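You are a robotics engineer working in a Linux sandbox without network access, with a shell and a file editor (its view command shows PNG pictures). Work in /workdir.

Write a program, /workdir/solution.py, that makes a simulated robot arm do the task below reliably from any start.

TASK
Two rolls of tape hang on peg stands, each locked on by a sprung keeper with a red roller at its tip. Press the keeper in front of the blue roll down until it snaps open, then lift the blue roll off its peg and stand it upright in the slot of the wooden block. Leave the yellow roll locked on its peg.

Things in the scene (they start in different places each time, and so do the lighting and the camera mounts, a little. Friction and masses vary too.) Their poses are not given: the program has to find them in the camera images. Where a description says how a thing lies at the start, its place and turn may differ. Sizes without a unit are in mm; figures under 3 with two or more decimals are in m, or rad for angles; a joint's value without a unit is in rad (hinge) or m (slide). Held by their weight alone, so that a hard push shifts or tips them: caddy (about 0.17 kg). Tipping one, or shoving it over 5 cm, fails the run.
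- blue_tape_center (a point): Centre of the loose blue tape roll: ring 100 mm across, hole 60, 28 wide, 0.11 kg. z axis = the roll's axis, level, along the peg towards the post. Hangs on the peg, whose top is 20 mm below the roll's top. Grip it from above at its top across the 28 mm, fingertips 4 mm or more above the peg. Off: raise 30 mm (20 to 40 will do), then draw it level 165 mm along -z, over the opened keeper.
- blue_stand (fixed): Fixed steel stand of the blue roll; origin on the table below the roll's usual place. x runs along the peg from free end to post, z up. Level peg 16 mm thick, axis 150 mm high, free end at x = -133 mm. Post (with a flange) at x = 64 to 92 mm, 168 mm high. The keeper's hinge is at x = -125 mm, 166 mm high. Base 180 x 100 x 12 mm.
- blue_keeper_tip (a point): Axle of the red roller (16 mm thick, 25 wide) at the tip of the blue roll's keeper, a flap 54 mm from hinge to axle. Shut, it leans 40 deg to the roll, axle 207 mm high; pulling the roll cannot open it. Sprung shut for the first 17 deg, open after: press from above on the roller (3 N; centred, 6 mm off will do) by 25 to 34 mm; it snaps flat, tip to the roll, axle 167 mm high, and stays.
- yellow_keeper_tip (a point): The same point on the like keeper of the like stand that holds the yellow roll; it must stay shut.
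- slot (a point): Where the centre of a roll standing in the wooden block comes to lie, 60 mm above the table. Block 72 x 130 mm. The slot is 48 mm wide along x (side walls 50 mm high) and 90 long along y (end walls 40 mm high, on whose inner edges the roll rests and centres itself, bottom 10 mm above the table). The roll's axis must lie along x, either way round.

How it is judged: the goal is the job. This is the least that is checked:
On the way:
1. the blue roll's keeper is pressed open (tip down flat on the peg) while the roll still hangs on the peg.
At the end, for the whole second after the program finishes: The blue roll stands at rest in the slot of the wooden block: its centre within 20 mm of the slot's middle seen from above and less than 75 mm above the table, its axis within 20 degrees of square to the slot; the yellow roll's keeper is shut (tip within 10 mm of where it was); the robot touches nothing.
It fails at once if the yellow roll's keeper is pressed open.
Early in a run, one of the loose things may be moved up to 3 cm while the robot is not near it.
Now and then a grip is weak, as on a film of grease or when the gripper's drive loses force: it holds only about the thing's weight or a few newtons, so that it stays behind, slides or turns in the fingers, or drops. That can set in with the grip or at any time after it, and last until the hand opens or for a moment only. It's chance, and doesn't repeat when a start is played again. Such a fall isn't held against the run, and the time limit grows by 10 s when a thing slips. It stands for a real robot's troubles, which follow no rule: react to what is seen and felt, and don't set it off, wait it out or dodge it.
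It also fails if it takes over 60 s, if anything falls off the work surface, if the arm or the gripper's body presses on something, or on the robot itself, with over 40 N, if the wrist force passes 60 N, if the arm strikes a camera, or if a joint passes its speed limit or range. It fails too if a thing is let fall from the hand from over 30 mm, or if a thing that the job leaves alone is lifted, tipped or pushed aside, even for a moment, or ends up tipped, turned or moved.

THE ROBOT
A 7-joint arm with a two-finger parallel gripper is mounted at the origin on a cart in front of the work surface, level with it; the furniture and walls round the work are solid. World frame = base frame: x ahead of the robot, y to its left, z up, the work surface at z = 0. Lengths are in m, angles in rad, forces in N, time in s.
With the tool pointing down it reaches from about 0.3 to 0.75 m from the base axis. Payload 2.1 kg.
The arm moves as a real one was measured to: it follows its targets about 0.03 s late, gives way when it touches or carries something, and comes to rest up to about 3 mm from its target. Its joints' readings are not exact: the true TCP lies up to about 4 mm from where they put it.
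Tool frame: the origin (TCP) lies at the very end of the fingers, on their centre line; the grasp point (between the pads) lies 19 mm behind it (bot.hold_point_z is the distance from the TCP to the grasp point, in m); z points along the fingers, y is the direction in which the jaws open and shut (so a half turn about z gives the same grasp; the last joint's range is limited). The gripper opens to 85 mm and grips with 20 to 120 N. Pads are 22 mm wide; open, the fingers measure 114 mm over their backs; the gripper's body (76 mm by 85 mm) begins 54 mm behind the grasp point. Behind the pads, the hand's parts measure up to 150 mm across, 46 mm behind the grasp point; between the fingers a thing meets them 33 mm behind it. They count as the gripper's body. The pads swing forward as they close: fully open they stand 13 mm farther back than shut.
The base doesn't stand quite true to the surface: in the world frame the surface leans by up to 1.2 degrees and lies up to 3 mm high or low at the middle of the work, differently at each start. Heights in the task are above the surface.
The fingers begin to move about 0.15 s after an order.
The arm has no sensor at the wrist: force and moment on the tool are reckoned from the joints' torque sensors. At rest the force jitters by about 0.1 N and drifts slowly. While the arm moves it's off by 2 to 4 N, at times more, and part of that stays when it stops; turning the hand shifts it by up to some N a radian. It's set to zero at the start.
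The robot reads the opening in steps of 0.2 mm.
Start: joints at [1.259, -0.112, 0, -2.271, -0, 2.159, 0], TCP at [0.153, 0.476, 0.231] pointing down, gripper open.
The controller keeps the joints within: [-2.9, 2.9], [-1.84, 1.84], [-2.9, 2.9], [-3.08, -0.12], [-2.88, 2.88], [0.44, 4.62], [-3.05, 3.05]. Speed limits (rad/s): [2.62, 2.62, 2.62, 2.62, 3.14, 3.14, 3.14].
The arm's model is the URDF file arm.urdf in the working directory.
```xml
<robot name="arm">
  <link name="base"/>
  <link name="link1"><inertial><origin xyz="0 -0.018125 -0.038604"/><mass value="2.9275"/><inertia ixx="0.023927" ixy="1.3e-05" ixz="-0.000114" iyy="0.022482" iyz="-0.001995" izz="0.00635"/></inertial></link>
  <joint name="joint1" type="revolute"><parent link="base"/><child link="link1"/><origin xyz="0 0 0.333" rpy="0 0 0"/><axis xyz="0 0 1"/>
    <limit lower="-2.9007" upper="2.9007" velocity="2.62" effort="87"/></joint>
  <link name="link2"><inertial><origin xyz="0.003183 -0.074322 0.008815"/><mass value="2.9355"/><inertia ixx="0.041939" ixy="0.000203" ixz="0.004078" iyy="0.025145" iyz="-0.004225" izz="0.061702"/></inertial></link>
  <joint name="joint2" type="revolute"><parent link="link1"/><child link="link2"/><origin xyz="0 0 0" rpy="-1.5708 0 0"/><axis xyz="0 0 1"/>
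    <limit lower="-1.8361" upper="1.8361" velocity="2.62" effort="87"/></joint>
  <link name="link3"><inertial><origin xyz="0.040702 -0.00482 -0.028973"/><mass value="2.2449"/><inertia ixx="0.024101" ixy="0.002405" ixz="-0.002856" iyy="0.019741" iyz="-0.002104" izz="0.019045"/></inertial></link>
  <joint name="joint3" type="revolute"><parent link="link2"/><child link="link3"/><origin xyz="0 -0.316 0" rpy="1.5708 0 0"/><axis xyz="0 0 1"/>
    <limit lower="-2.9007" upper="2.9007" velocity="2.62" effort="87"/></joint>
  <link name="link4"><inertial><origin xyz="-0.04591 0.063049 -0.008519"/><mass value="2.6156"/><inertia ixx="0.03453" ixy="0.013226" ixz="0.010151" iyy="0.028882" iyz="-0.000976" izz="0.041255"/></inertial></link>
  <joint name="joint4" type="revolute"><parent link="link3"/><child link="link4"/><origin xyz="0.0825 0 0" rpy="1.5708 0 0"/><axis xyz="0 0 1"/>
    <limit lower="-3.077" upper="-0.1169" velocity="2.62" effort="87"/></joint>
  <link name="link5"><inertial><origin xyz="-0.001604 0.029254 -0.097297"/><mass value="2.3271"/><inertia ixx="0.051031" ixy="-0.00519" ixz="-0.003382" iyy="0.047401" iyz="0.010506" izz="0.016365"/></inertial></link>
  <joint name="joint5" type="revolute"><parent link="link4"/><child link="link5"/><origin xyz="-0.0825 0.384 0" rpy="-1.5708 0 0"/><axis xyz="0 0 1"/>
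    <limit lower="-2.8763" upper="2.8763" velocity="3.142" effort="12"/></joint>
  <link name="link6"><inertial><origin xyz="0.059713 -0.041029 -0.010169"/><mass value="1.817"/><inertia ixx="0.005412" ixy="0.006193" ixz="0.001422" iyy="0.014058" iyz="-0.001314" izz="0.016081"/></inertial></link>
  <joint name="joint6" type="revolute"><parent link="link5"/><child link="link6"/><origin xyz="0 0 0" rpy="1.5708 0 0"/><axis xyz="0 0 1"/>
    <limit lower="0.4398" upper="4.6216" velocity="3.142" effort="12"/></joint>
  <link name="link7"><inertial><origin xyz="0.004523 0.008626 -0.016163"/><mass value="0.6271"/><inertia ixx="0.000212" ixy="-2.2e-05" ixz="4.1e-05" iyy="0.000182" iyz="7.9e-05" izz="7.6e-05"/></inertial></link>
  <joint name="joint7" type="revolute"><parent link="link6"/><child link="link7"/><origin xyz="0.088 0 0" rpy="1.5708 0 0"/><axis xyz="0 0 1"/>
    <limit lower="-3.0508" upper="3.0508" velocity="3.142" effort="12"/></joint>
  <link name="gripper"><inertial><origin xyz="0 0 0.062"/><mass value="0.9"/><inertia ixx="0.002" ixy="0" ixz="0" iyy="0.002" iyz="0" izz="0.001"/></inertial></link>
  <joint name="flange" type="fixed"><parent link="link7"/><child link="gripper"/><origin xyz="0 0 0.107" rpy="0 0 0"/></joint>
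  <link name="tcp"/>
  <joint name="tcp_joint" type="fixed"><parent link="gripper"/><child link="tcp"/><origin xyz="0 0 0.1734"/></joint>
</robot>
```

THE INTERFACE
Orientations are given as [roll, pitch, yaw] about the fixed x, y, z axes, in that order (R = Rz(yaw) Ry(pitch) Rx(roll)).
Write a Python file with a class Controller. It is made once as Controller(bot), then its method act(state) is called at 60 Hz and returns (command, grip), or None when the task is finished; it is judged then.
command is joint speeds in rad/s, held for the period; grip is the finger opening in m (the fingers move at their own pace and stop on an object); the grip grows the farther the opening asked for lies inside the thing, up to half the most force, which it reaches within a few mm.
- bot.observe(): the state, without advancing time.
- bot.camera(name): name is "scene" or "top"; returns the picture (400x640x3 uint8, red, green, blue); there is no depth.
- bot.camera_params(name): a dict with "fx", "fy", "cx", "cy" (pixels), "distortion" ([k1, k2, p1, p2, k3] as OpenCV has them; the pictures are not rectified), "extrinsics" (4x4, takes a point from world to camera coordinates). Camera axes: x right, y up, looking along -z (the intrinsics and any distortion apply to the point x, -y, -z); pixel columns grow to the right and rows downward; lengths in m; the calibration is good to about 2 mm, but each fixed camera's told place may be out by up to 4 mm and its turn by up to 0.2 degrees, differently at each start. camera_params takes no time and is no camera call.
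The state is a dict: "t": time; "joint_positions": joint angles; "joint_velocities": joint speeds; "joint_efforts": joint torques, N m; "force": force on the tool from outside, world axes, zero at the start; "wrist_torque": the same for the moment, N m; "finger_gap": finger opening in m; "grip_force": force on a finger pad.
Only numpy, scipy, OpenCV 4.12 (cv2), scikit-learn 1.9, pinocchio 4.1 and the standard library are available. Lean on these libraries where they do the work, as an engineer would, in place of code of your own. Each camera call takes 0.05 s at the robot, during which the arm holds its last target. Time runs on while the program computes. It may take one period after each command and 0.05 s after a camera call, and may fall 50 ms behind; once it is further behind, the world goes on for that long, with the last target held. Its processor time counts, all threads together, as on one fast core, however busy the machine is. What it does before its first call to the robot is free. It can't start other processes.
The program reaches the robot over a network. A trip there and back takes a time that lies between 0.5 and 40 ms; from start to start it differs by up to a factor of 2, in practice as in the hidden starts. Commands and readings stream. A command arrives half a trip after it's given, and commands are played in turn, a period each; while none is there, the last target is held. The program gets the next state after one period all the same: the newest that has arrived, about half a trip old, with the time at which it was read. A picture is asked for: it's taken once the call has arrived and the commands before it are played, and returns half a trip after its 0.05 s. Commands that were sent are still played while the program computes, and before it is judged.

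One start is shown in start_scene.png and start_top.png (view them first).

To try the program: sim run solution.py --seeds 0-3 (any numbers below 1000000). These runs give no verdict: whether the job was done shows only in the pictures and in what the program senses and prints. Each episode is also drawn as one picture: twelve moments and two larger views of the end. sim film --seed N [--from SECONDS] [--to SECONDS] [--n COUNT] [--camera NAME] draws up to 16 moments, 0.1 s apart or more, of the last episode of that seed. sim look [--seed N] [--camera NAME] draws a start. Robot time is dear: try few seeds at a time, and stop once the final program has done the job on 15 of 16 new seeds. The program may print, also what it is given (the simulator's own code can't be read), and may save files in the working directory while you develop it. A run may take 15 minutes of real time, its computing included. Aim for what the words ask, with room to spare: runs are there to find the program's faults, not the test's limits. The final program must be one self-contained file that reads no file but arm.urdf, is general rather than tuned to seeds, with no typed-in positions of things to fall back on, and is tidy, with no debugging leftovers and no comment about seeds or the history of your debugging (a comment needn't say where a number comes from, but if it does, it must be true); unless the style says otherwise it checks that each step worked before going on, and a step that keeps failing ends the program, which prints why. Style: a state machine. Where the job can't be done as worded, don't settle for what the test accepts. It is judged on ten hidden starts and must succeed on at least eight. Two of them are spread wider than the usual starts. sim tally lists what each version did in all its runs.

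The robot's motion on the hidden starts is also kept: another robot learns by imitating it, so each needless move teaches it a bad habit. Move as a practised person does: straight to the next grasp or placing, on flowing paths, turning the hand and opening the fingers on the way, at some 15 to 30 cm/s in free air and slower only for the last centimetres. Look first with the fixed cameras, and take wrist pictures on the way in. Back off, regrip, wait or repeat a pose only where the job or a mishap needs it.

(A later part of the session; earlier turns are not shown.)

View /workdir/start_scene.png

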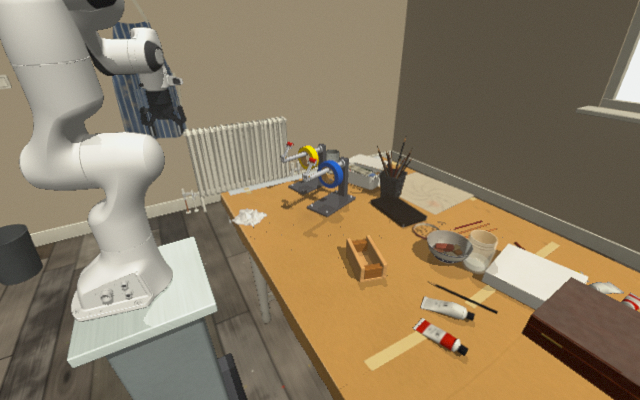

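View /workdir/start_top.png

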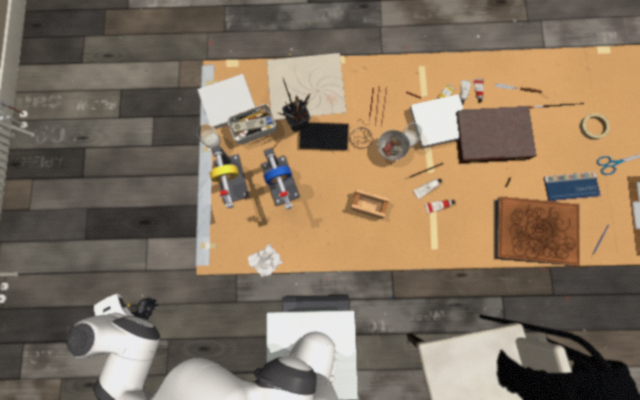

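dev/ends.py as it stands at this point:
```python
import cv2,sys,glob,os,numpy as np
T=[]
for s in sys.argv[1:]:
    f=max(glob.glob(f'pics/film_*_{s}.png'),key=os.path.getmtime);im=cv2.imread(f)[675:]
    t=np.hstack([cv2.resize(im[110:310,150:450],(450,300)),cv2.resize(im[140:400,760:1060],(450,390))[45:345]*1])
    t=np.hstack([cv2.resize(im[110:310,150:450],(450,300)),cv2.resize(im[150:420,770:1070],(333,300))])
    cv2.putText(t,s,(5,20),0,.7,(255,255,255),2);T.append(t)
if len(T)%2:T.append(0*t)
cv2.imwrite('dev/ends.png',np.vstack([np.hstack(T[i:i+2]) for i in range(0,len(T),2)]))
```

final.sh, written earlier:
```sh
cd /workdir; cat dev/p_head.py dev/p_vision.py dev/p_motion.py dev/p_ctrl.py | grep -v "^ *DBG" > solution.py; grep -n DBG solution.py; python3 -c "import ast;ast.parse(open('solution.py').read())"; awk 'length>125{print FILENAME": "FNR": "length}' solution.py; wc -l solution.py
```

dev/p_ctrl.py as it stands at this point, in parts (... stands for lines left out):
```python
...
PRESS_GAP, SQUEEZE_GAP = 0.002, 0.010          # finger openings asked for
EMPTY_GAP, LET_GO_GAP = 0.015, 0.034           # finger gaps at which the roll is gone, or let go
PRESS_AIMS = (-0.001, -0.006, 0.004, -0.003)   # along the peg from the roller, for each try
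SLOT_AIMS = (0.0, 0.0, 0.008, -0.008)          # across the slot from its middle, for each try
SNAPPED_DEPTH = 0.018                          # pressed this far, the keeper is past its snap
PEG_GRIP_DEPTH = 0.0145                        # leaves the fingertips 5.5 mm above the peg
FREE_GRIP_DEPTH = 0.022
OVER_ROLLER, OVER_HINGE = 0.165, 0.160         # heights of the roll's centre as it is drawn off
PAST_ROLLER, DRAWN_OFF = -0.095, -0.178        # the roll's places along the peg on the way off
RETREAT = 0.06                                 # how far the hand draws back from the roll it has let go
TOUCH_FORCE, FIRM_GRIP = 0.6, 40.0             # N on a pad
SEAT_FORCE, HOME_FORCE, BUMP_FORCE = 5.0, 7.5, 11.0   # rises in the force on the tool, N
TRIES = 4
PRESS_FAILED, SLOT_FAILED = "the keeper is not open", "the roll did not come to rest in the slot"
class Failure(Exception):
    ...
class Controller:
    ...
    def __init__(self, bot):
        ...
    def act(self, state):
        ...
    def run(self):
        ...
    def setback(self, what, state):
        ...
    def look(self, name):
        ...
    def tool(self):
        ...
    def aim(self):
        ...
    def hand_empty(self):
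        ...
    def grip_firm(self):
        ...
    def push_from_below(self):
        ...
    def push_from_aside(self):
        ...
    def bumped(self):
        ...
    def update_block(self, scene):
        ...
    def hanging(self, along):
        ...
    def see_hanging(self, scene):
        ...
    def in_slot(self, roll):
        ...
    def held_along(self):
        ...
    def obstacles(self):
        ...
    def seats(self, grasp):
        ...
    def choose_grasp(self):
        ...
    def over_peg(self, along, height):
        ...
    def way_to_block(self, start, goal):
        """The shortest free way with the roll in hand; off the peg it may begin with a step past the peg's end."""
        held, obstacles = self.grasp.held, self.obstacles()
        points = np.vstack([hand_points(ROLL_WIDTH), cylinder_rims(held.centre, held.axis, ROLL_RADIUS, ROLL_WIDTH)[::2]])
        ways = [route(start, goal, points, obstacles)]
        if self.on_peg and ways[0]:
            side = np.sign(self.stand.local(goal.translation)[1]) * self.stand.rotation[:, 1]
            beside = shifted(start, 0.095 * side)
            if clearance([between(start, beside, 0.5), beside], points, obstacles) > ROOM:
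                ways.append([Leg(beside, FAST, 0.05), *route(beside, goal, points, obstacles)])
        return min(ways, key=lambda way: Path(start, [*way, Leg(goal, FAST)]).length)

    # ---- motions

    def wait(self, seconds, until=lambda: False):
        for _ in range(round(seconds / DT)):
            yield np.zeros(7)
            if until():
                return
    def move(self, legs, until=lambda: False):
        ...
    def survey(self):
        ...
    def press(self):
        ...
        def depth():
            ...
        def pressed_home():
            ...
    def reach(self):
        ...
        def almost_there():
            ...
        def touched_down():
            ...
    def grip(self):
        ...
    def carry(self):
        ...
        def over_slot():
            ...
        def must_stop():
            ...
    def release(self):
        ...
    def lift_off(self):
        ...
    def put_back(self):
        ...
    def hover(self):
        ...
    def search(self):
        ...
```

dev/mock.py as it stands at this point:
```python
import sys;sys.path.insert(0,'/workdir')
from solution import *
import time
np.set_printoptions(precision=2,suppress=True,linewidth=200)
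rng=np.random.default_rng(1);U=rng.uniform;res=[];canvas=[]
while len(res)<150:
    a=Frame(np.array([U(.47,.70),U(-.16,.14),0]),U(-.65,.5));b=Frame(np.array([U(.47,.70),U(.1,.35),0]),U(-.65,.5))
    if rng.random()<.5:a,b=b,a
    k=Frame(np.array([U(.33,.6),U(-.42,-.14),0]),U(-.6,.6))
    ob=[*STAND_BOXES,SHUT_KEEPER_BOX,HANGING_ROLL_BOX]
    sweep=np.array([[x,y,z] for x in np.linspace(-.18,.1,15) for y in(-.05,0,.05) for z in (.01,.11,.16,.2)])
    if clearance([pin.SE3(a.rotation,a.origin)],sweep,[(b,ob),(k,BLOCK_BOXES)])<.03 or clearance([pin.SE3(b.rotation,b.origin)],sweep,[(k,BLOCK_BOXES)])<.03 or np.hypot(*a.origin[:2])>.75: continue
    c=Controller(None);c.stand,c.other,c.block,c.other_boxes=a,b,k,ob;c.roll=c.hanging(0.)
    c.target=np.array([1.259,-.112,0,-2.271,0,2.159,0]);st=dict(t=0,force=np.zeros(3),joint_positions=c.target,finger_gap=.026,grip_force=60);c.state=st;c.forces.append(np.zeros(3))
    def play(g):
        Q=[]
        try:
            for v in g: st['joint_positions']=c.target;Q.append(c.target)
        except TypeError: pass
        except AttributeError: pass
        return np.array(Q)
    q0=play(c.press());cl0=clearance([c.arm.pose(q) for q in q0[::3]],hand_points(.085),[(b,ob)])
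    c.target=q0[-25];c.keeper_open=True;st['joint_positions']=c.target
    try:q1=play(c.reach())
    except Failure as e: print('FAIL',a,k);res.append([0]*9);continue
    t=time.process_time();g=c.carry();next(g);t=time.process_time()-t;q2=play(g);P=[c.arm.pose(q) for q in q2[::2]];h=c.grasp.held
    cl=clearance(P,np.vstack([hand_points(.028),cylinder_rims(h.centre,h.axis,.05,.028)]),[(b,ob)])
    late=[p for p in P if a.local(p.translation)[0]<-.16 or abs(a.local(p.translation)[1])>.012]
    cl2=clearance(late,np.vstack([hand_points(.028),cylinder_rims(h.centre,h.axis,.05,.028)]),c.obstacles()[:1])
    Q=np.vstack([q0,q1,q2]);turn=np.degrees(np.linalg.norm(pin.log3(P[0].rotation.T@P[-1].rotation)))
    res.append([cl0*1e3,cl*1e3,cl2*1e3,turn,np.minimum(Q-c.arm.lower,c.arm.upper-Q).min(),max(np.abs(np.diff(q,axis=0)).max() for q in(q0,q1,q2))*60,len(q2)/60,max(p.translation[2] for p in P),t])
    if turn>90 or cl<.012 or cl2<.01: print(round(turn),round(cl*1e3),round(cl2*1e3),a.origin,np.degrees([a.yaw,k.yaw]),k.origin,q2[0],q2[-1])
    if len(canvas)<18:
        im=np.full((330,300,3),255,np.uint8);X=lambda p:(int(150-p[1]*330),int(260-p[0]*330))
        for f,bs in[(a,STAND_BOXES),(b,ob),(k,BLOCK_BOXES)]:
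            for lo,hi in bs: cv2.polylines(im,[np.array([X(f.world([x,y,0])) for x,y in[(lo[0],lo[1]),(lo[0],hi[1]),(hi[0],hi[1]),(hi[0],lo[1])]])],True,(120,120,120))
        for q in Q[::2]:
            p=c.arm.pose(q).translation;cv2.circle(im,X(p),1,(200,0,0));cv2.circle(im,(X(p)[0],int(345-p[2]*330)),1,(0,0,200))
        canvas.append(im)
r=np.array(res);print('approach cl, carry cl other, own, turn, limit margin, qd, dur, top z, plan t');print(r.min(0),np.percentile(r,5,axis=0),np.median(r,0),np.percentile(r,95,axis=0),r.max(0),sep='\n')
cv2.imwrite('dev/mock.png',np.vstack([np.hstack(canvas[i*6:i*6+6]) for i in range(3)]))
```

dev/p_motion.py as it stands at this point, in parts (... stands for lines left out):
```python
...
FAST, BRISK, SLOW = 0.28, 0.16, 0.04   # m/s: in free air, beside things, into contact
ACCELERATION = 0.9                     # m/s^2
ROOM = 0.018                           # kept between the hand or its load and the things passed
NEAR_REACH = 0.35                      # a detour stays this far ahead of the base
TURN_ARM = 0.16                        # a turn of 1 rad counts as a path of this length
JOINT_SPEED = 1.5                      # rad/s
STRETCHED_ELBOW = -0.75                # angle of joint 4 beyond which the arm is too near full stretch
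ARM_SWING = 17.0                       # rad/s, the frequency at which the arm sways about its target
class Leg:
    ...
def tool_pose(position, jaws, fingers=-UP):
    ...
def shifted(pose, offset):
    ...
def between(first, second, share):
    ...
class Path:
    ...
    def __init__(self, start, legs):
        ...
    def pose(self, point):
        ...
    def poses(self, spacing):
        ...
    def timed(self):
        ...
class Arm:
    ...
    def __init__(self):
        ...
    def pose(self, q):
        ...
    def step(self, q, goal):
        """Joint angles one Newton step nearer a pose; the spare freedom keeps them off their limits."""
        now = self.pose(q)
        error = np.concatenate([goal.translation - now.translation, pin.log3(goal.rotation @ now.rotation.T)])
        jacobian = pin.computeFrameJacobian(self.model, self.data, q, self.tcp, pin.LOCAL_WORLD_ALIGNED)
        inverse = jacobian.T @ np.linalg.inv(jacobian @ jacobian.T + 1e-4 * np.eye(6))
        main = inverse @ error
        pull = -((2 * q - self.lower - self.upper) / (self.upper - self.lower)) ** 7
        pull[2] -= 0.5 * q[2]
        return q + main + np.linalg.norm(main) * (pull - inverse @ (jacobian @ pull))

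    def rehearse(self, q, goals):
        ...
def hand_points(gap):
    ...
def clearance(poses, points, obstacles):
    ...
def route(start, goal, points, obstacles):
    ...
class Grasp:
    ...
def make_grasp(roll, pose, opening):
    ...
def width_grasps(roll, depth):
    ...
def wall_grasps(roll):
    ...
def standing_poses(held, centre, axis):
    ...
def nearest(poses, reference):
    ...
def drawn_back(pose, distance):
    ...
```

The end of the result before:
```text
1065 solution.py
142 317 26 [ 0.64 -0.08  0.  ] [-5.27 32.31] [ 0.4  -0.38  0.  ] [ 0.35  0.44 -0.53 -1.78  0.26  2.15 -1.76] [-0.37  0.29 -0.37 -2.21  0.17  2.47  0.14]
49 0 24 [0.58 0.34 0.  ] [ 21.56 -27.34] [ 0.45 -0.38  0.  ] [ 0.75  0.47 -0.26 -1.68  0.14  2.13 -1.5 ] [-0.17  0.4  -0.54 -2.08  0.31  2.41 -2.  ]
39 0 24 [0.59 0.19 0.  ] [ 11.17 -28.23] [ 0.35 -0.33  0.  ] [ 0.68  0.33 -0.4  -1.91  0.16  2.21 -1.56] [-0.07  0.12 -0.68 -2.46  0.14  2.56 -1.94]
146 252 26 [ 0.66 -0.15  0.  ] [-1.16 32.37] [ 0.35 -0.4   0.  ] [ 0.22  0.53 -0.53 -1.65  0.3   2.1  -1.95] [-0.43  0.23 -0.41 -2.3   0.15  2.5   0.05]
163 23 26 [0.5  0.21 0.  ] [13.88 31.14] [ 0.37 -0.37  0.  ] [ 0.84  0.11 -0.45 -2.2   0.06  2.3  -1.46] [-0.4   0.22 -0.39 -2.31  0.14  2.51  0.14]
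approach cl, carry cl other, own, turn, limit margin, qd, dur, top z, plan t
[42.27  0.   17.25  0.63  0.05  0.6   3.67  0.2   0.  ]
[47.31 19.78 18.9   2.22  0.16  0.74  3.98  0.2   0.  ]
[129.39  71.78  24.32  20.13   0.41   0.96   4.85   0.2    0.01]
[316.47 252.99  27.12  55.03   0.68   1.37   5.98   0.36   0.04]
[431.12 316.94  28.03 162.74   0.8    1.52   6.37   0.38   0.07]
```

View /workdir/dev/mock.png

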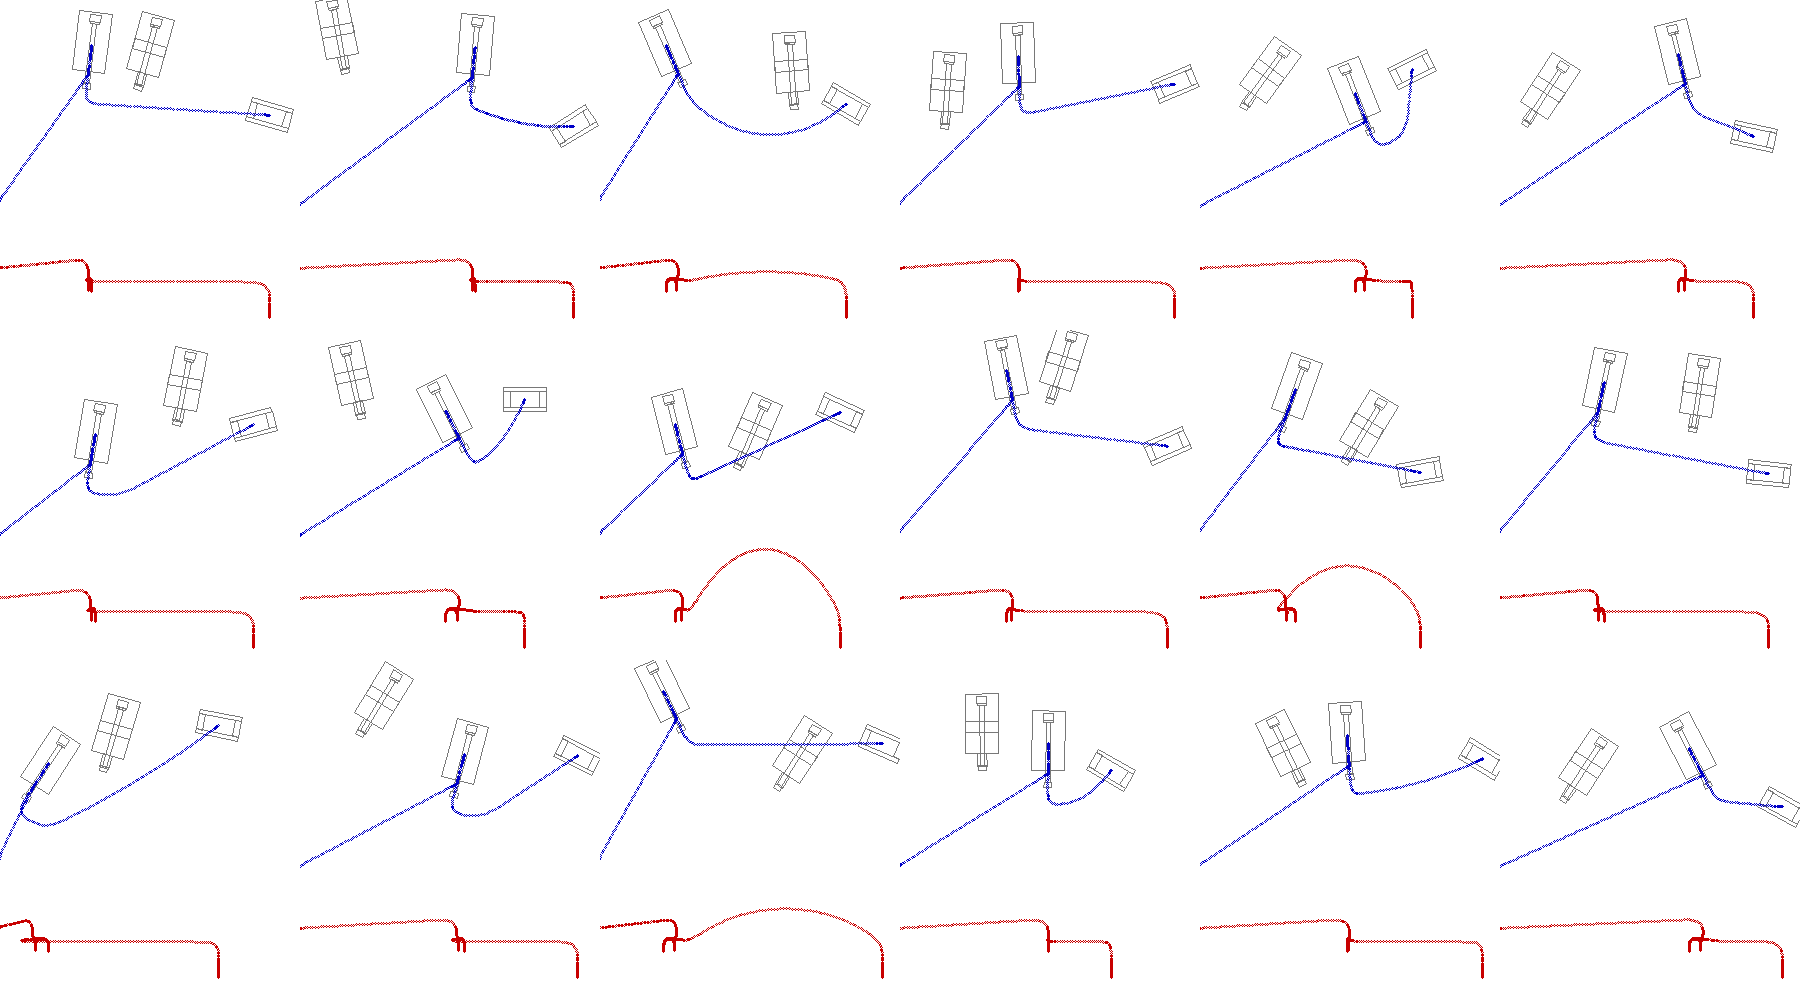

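```bash
cd /workdir; python3 - <<'E'
c=open('dev/p_ctrl.py').read()
a=c.index("        ways = [route(start, goal");b=c.index("    # ---- motions")
c=c[:a]+'''        legs = route(start, goal, points, obstacles)
        side = np.sign(self.stand.local(goal.translation)[1]) * self.stand.rotation[:, 1]
        beside = shifted(start, 0.095 * side)
        if not legs or not self.on_peg or beside.translation[0] < min(NEAR_REACH, start.translation[0]) - 0.02:
            return legs
        stepping = [Leg(beside, FAST, 0.05), *route(beside, goal, points, obstacles)]
        bowed, stepped = [Path(start, [*way, Leg(goal, FAST)]) for way in (legs, stepping)]
        better = stepped.length < bowed.length and clearance(stepped.poses(0.015), points, obstacles) > 0.9 * ROOM
        return stepping if better else legs

'''+c[b:]
open('dev/p_ctrl.py','w').write(c)
E
sh dev/final.sh; sed -i 's/len(res)<150/len(res)<400/; s/turn>90 or //' dev/mock.py; OMP_NUM_THREADS=1 python3 dev/mock.py | grep -v "^0.0 s"; rm -rf __pycache__
```

```text
1067 solution.py
22 99 7 [0.47 0.31 0.  ] [-33.17 -11.15] [ 0.59 -0.21  0.  ] [ 0.86  0.17 -0.29 -2.12  0.06  2.28 -0.46] [ 0.16  0.52 -0.54 -1.91  0.36  2.33 -1.95]
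5 59 9 [0.48 0.34 0.  ] [-23.53 -18.74] [ 0.58 -0.35  0.  ] [ 0.87  0.23 -0.27 -2.03  0.08  2.25 -0.6 ] [-0.08  0.66 -0.54 -1.68  0.41  2.23 -2.03]
63 110 10 [0.49 0.04 0.  ] [-33.73  29.76] [ 0.5  -0.37  0.  ] [ 0.67 -0.06 -0.59 -2.39 -0.05  2.34 -0.87] [-0.09  0.52 -0.6  -1.93  0.4   2.33 -2.99]
47 102 6 [0.48 0.23 0.  ] [-37.05  10.26] [ 0.35 -0.23  0.  ] [ 0.8   0.09 -0.36 -2.23  0.04  2.31 -0.51] [ 0.79 -0.38 -1.46 -2.64 -0.66  2.49 -1.86]
118 165 8 [ 0.48 -0.13  0.  ] [-30.4   31.95] [ 0.38 -0.41  0.  ] [ 0.58 -0.04 -0.84 -2.37 -0.05  2.34 -1.27] [-0.44  0.29 -0.39 -2.2   0.18  2.47  0.07]
38 93 8 [0.51 0.31 0.  ] [-30.85   7.13] [ 0.39 -0.26  0.  ] [ 0.82  0.25 -0.29 -2.01  0.09  2.25 -0.55] [ 0.5   0.15 -1.07 -2.49  0.25  2.55 -2.46]
53 89 4 [0.48 0.05 0.  ] [-37.13  15.49] [ 0.59 -0.33  0.  ] [ 0.67 -0.09 -0.58 -2.42 -0.07  2.34 -0.77] [-0.07  0.63 -0.5  -1.71  0.38  2.25 -2.58]
40 151 8 [ 0.49 -0.01  0.  ] [-33.99   5.56] [ 0.54 -0.37  0.  ] [ 0.63 -0.05 -0.65 -2.38 -0.04  2.34 -0.97] [-0.14  0.58 -0.52 -1.8   0.37  2.29 -2.5 ]
116 191 10 [ 0.48 -0.12  0.  ] [-32.74  31.2 ] [ 0.48 -0.41  0.  ] [ 0.58 -0.06 -0.82 -2.38 -0.06  2.34 -1.2 ] [-0.38  0.5  -0.35 -1.88  0.23  2.34  0.17]
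5 191 6 [0.49 0.32 0.  ] [-29.06 -24.07] [ 0.49 -0.4   0.  ] [ 0.85  0.22 -0.29 -2.05  0.08  2.26 -0.55] [-0.08  0.57 -0.66 -1.89  0.46  2.3  -2.13]
approach cl, carry cl other, own, turn, limit margin, qd, dur, top z, plan t
[41.62 13.91  3.66  0.01  0.03  0.6   3.63  0.2   0.  ]
[47.19 20.22 13.1   2.2   0.19  0.74  3.9   0.2   0.  ]
[140.48  83.57  24.31  19.82   0.42   0.96   4.92   0.2    0.01]
[302.65 271.54  27.14  53.98   0.7    1.37   6.03   0.38   0.05]
[431.12 362.95  28.99 177.81   0.81   1.73   6.53   0.38   0.07]
```

```bash
cd /workdir; python3 - <<'E'
c=open('dev/p_ctrl.py').read()
a=c.index("        legs = route(start, goal, points, obstacles)");b=c.index("    # ---- motions")
c=c[:a]+'''        ways = [route(start, goal, points, obstacles)]
        if self.on_peg and ways[0]:
            beside = shifted(start, 0.095 * np.sign(self.stand.local(goal.translation)[1]) * self.stand.rotation[:, 1])
            ways.append([Leg(beside, FAST, 0.05), *route(beside, goal, points, obstacles)])

        def cost(way):
            path = Path(start, [*way, Leg(goal, FAST)])
            too_tight = max(ROOM - clearance(path.poses(0.015), points, obstacles), 0)
            too_near = max(NEAR_REACH - path.points[:, 0].min(), 0)
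            return path.length + 40 * too_tight + 4 * too_near

        return min(ways, key=cost)

'''+c[b:]
open('dev/p_ctrl.py','w').write(c)
m=open('dev/p_motion.py').read()
m=m.replace("pull[2] -= 0.5 * q[2]","pull[2] -= 2 * q[2]").replace("the spare freedom keeps them off their limits.","the spare freedom keeps the elbow up and off the limits.")
open('dev/p_motion.py','w').write(m)
E
sh dev/final.sh; OMP_NUM_THREADS=1 python3 dev/mock.py | grep -v "^0.0 s"; rm -rf __pycache__
```

```text
1070 solution.py
approach cl, carry cl other, own, turn, limit margin, qd, dur, top z, plan t
[41.62 13.92 17.25  0.01  0.06  0.54  3.63  0.2   0.  ]
[47.19 20.18 18.7   2.19  0.19  0.71  3.9   0.2   0.  ]
[140.48  79.18  24.33  19.45   0.43   0.92   4.83   0.2    0.01]
[302.65 271.54  27.15  51.02   0.69   1.19   5.92   0.33   0.04]
[431.12 362.96  28.99 146.47   0.81   1.39   6.38   0.38   0.06]
```

```bash
cd /workdir; md5sum solution.py; sim run solution.py --seeds 200-203 | grep -v "drawn\|printed"; sim run solution.py --seeds 204-207 | grep -v "drawn\|printed"; python3 dev/ends.py 200 201 202 203 204 205 206 207
```

View /workdir/dev/ends.png

```text
e0000af894542d7268523e927f325d91  solution.py
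seed 200: ran (11.76 s, 0.18 s of it while the program computed)
  peaks (forces smoothed over 0.04 s; joint_speed as a share of its limit): {'wrist_N': 9.38, 'joint_speed': 0.3}
    Done: the blue roll stands in the slot.
seed 201: ran (11.9 s, 0.25 s of it while the program computed)
  peaks (forces smoothed over 0.04 s; joint_speed as a share of its limit): {'wrist_N': 8.46, 'joint_speed': 0.27}
    Done: the blue roll stands in the slot.
seed 202: ran (11.82 s, 0.17 s of it while the program computed)
  peaks (forces smoothed over 0.04 s; joint_speed as a share of its limit): {'wrist_N': 7.94, 'joint_speed': 0.33}
    Done: the blue roll stands in the slot.
seed 203: ran (12.07 s, 0.19 s of it while the program computed)
  peaks (forces smoothed over 0.04 s; joint_speed as a share of its limit): {'wrist_N': 10.51, 'joint_speed': 0.34}
    Done: the blue roll stands in the slot.
4 run
seed 204: ran (14.97 s, 0.24 s of it while the program computed)
  peaks (forces smoothed over 0.04 s; joint_speed as a share of its limit): {'wrist_N': 7.75, 'joint_speed': 0.38}
    5.4 s: the roll caught or the grip gave way on the peg.
    Done: the blue roll stands in the slot.
seed 205: ran (11.5 s, 0.28 s of it while the program computed)
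  peaks (forces smoothed over 0.04 s; joint_speed as a share of its limit): {'wrist_N': 8.08, 'joint_speed': 0.29}
    Done: the blue roll stands in the slot.
seed 206: ran (11.92 s, 0.21 s of it while the program computed)
  peaks (forces smoothed over 0.04 s; joint_speed as a share of its limit): {'wrist_N': 9.38, 'joint_speed': 0.36}
    Done: the blue roll stands in the slot.
seed 207: ran (12.33 s, 0.25 s of it while the program computed)
  peaks (forces smoothed over 0.04 s; joint_speed as a share of its limit): {'wrist_N': 9.46, 'joint_speed': 0.3}
    Done: the blue roll stands in the slot.
4 run
```

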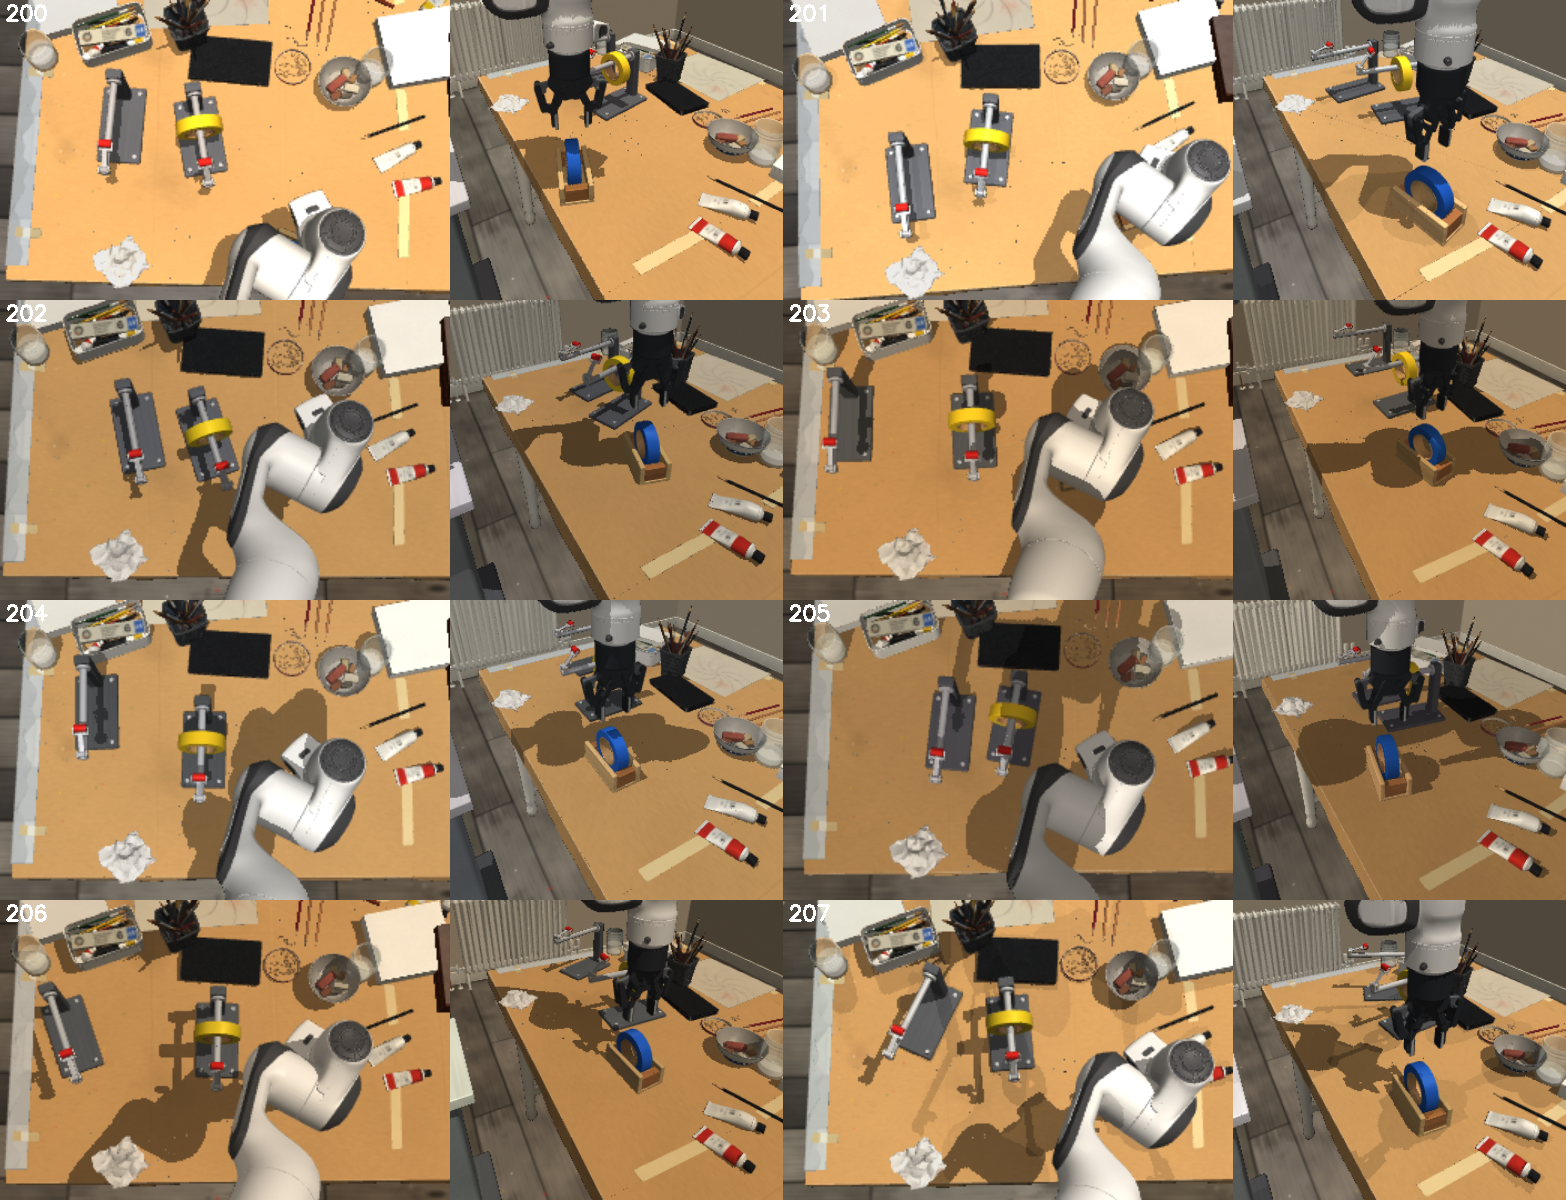

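```bash
cd /workdir; sim run solution.py --seeds 208-211 | grep -v "drawn\|printed"; sim run solution.py --seeds 212-215 | grep -v "drawn\|printed"; python3 dev/ends.py 208 209 210 211 212 213 214 215
```

View /workdir/dev/ends.png

```text
seed 208: ran (12.06 s, 0.24 s of it while the program computed)
  peaks (forces smoothed over 0.04 s; joint_speed as a share of its limit): {'wrist_N': 9.66, 'joint_speed': 0.36}
    Done: the blue roll stands in the slot.
seed 209: ran (14.58 s, 0.24 s of it while the program computed)
  peaks (forces smoothed over 0.04 s; joint_speed as a share of its limit): {'wrist_N': 9.18, 'joint_speed': 0.28}
    5.7 s: the roll caught or the grip gave way on the peg.
    Done: the blue roll stands in the slot.
seed 210: ran (11.5 s, 0.28 s of it while the program computed)
  peaks (forces smoothed over 0.04 s; joint_speed as a share of its limit): {'wrist_N': 17.0, 'joint_speed': 0.34}
    Done: the blue roll stands in the slot.
seed 211: ran (11.48 s, 0.18 s of it while the program computed)
  peaks (forces smoothed over 0.04 s; joint_speed as a share of its limit): {'wrist_N': 8.18, 'joint_speed': 0.34}
    Done: the blue roll stands in the slot.
4 run
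seed 212: ran (11.76 s, 0.28 s of it while the program computed)
  peaks (forces smoothed over 0.04 s; joint_speed as a share of its limit): {'wrist_N': 9.85, 'joint_speed': 0.26}
    Done: the blue roll stands in the slot.
seed 213: ran (11.59 s, 0.28 s of it while the program computed)
  peaks (forces smoothed over 0.04 s; joint_speed as a share of its limit): {'wrist_N': 9.53, 'joint_speed': 0.29}
    Done: the blue roll stands in the slot.
seed 214: ran (11.44 s, 0.26 s of it while the program computed)
  peaks (forces smoothed over 0.04 s; joint_speed as a share of its limit): {'wrist_N': 9.79, 'joint_speed': 0.28}
    Done: the blue roll stands in the slot.
seed 215: ran (11.9 s, 0.28 s of it while the program computed)
  peaks (forces smoothed over 0.04 s; joint_speed as a share of its limit): {'wrist_N': 7.58, 'joint_speed': 0.33}
    Done: the blue roll stands in the slot.
4 run
```

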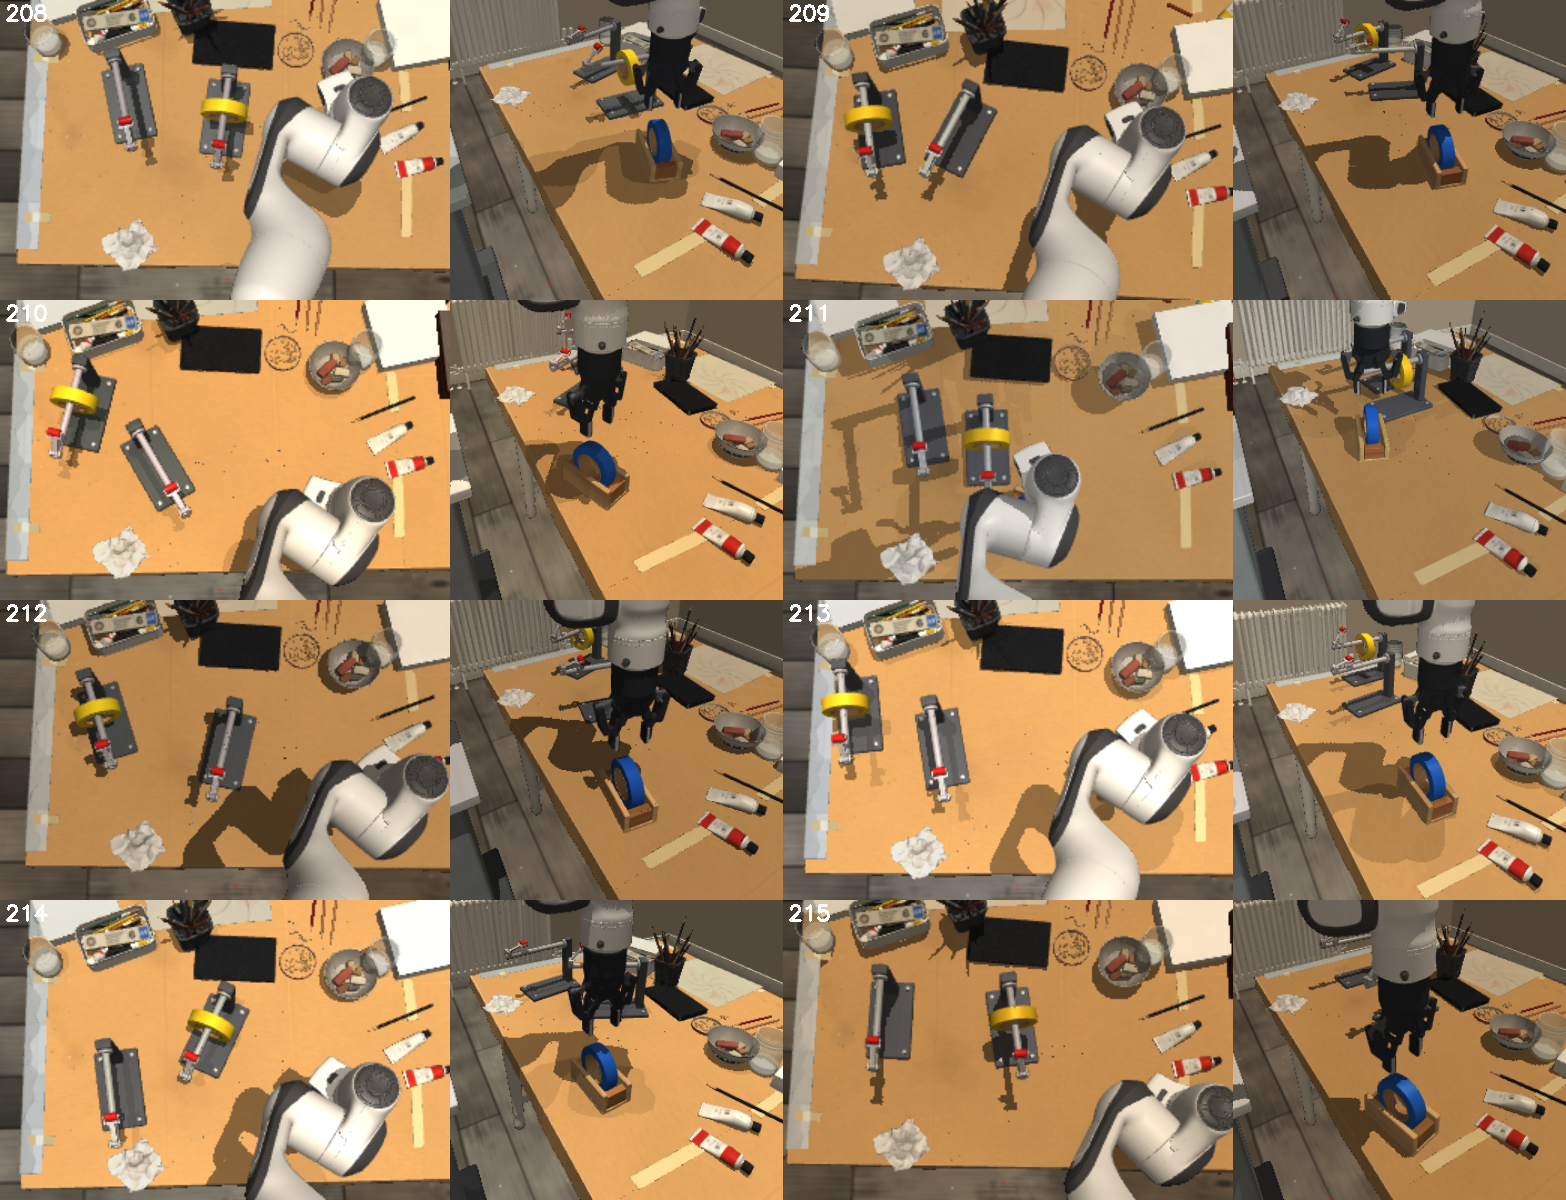

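```bash
cd /workdir; a=$(sim film --seed 210 --from 3.0 --to 9.8 --n 16 | awk '{print $2}'); b=$(sim film --seed 209 --from 4.8 --to 9.3 --n 16 | awk '{print $2}'); python3 - $a $b <<'E'
import cv2,sys,numpy as np
R=[]
for f in sys.argv[1:]:
    im=cv2.imread(f);h,w=225,300
    T=[cv2.resize(im[i//4*h:,i%4*w:][70:190,105:195],None,fx=2.6,fy=2.6,interpolation=cv2.INTER_CUBIC) for i in range(16)]
    R+=[np.hstack(T[:8]),np.hstack(T[8:])]
cv2.imwrite('dev/ends.png',np.vstack(R))
E
sim tally | tail -25; md5sum solution.py; grep -n -i "seed\|debug\|DBG\|open(" solution.py
```

View /workdir/dev/ends.png

```text
versions 1-7: 30 runs
version 8, dev/trial.py: 2 runs, on seeds 2-3; peak wrist force 13 N, highest fall 0 mm, largest shift of a thing to be left alone 0 mm
version 9, dev/trial.py: 1 runs, on seeds 4; peak wrist force 10 N, highest fall 17 mm, largest shift of a thing to be left alone 0 mm
version 10, dev/trial.py: 1 runs, on seeds 5; peak wrist force 12 N, highest fall 77 mm, largest shift of a thing to be left alone 0 mm
version 11, dev/trial.py: 1 runs, on seeds 6; peak wrist force 16 N, highest fall 155 mm, largest shift of a thing to be left alone 0 mm
version 12, dev/trial.py: 1 runs, on seeds 7; peak wrist force 12 N, highest fall 3 mm, largest shift of a thing to be left alone 0 mm
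version 13, dev/trial.py: 1 runs, on seeds 8; peak wrist force 9 N, highest fall 559 mm, largest shift of a thing to be left alone 0 mm
version 14, dev/trial.py: 1 runs, on seeds 13; peak wrist force 8 N, highest fall 28 mm, largest shift of a thing to be left alone 0 mm
version 15, dev/trial.py: 1 runs, on seeds 9; peak wrist force 16 N, highest fall 0 mm, largest shift of a thing to be left alone 0 mm
version 16, dev/trial.py: 1 runs, on seeds 16; peak wrist force 28 N, highest fall 0 mm, largest shift of a thing to be left alone 0 mm
version 17, dev/trial.py: 1 runs, on seeds 9; peak wrist force 22 N, highest fall 0 mm, largest shift of a thing to be left alone 0 mm
version 18, solution.py: 4 runs, on seeds 100-103; peak wrist force 11 N, highest fall 5 mm, largest shift of a thing to be left alone 0 mm
version 19, solution.py as it stands: 16 runs, on seeds 200-215; peak wrist force 17 N, highest fall 0 mm, largest shift of a thing to be left alone 0 mm
e0000af894542d7268523e927f325d91  solution.py
```

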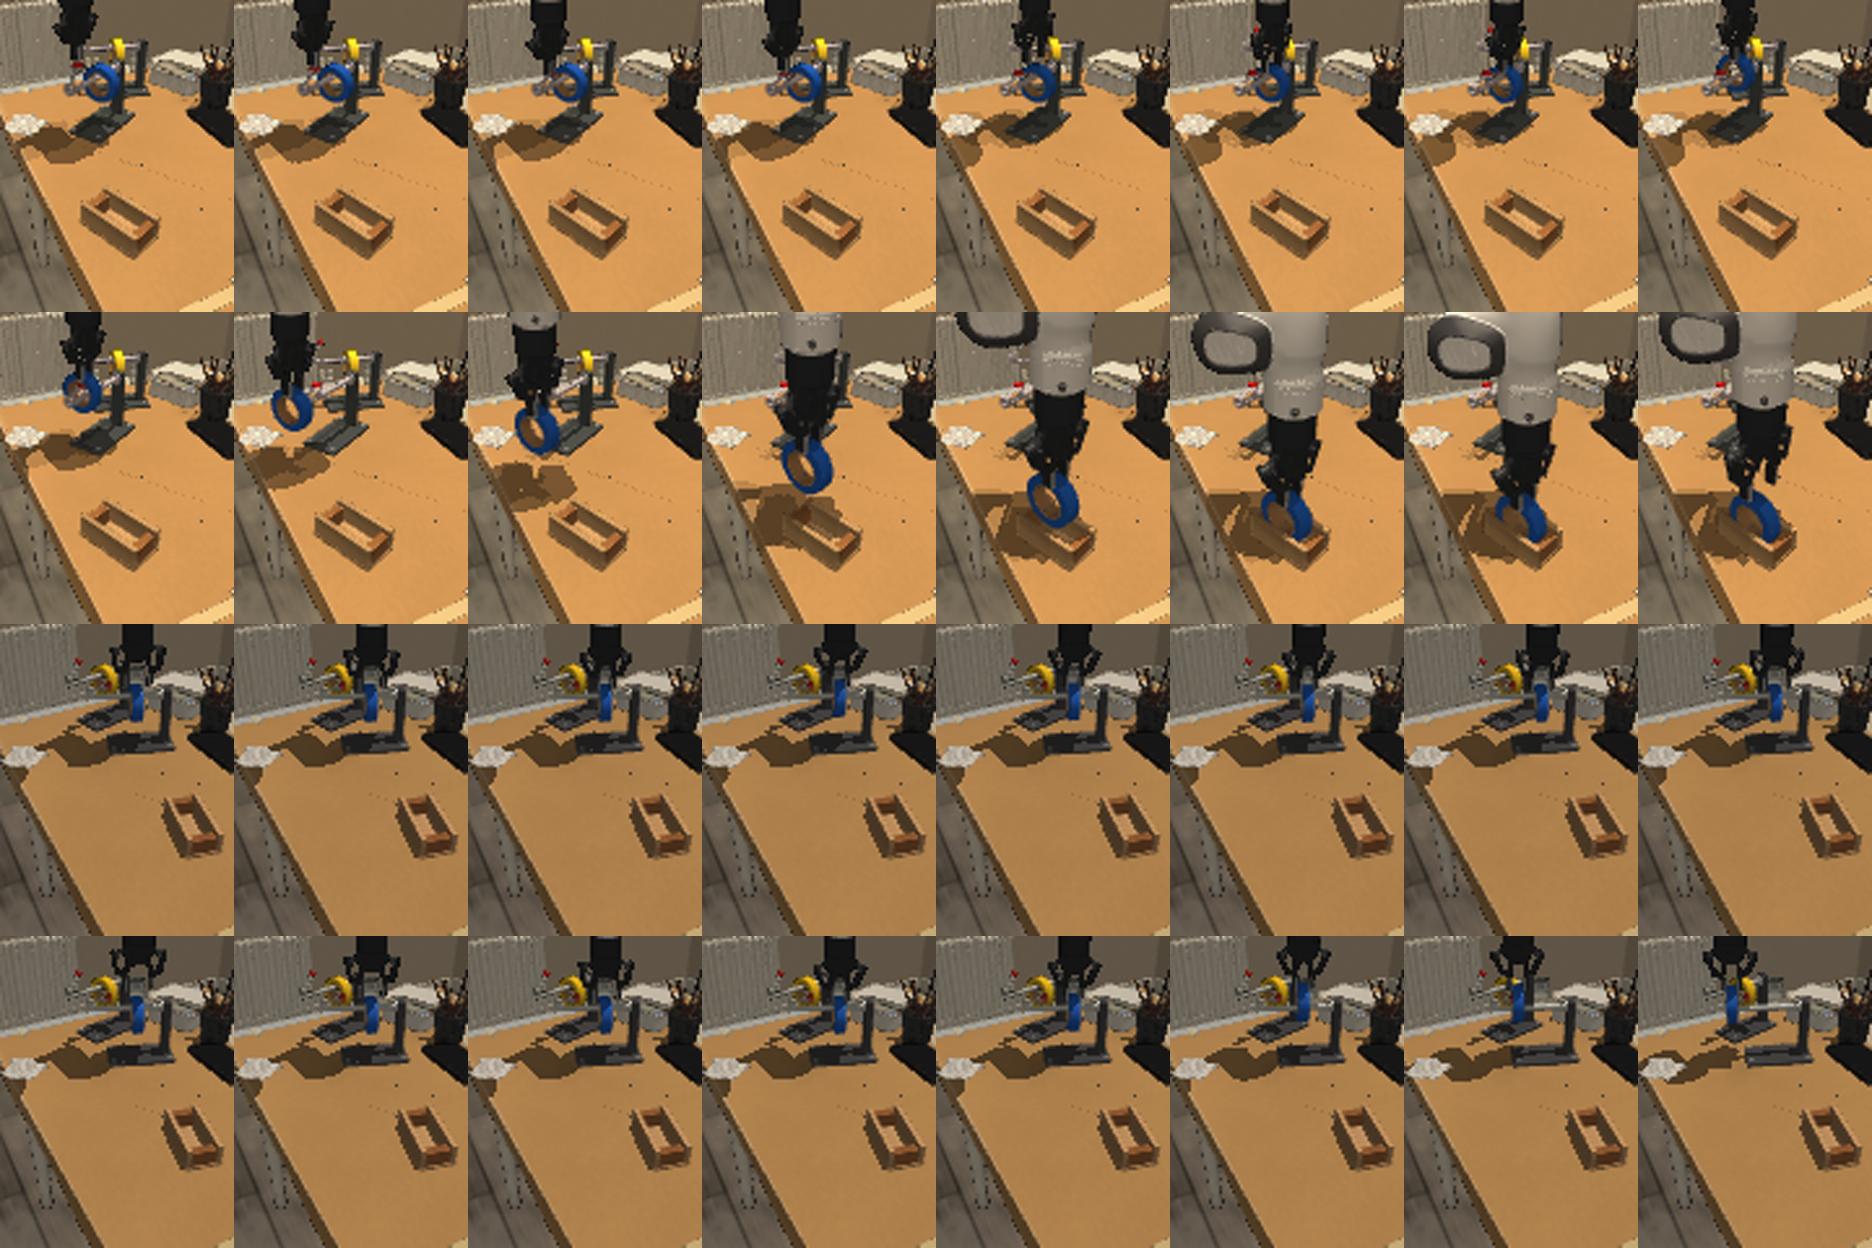

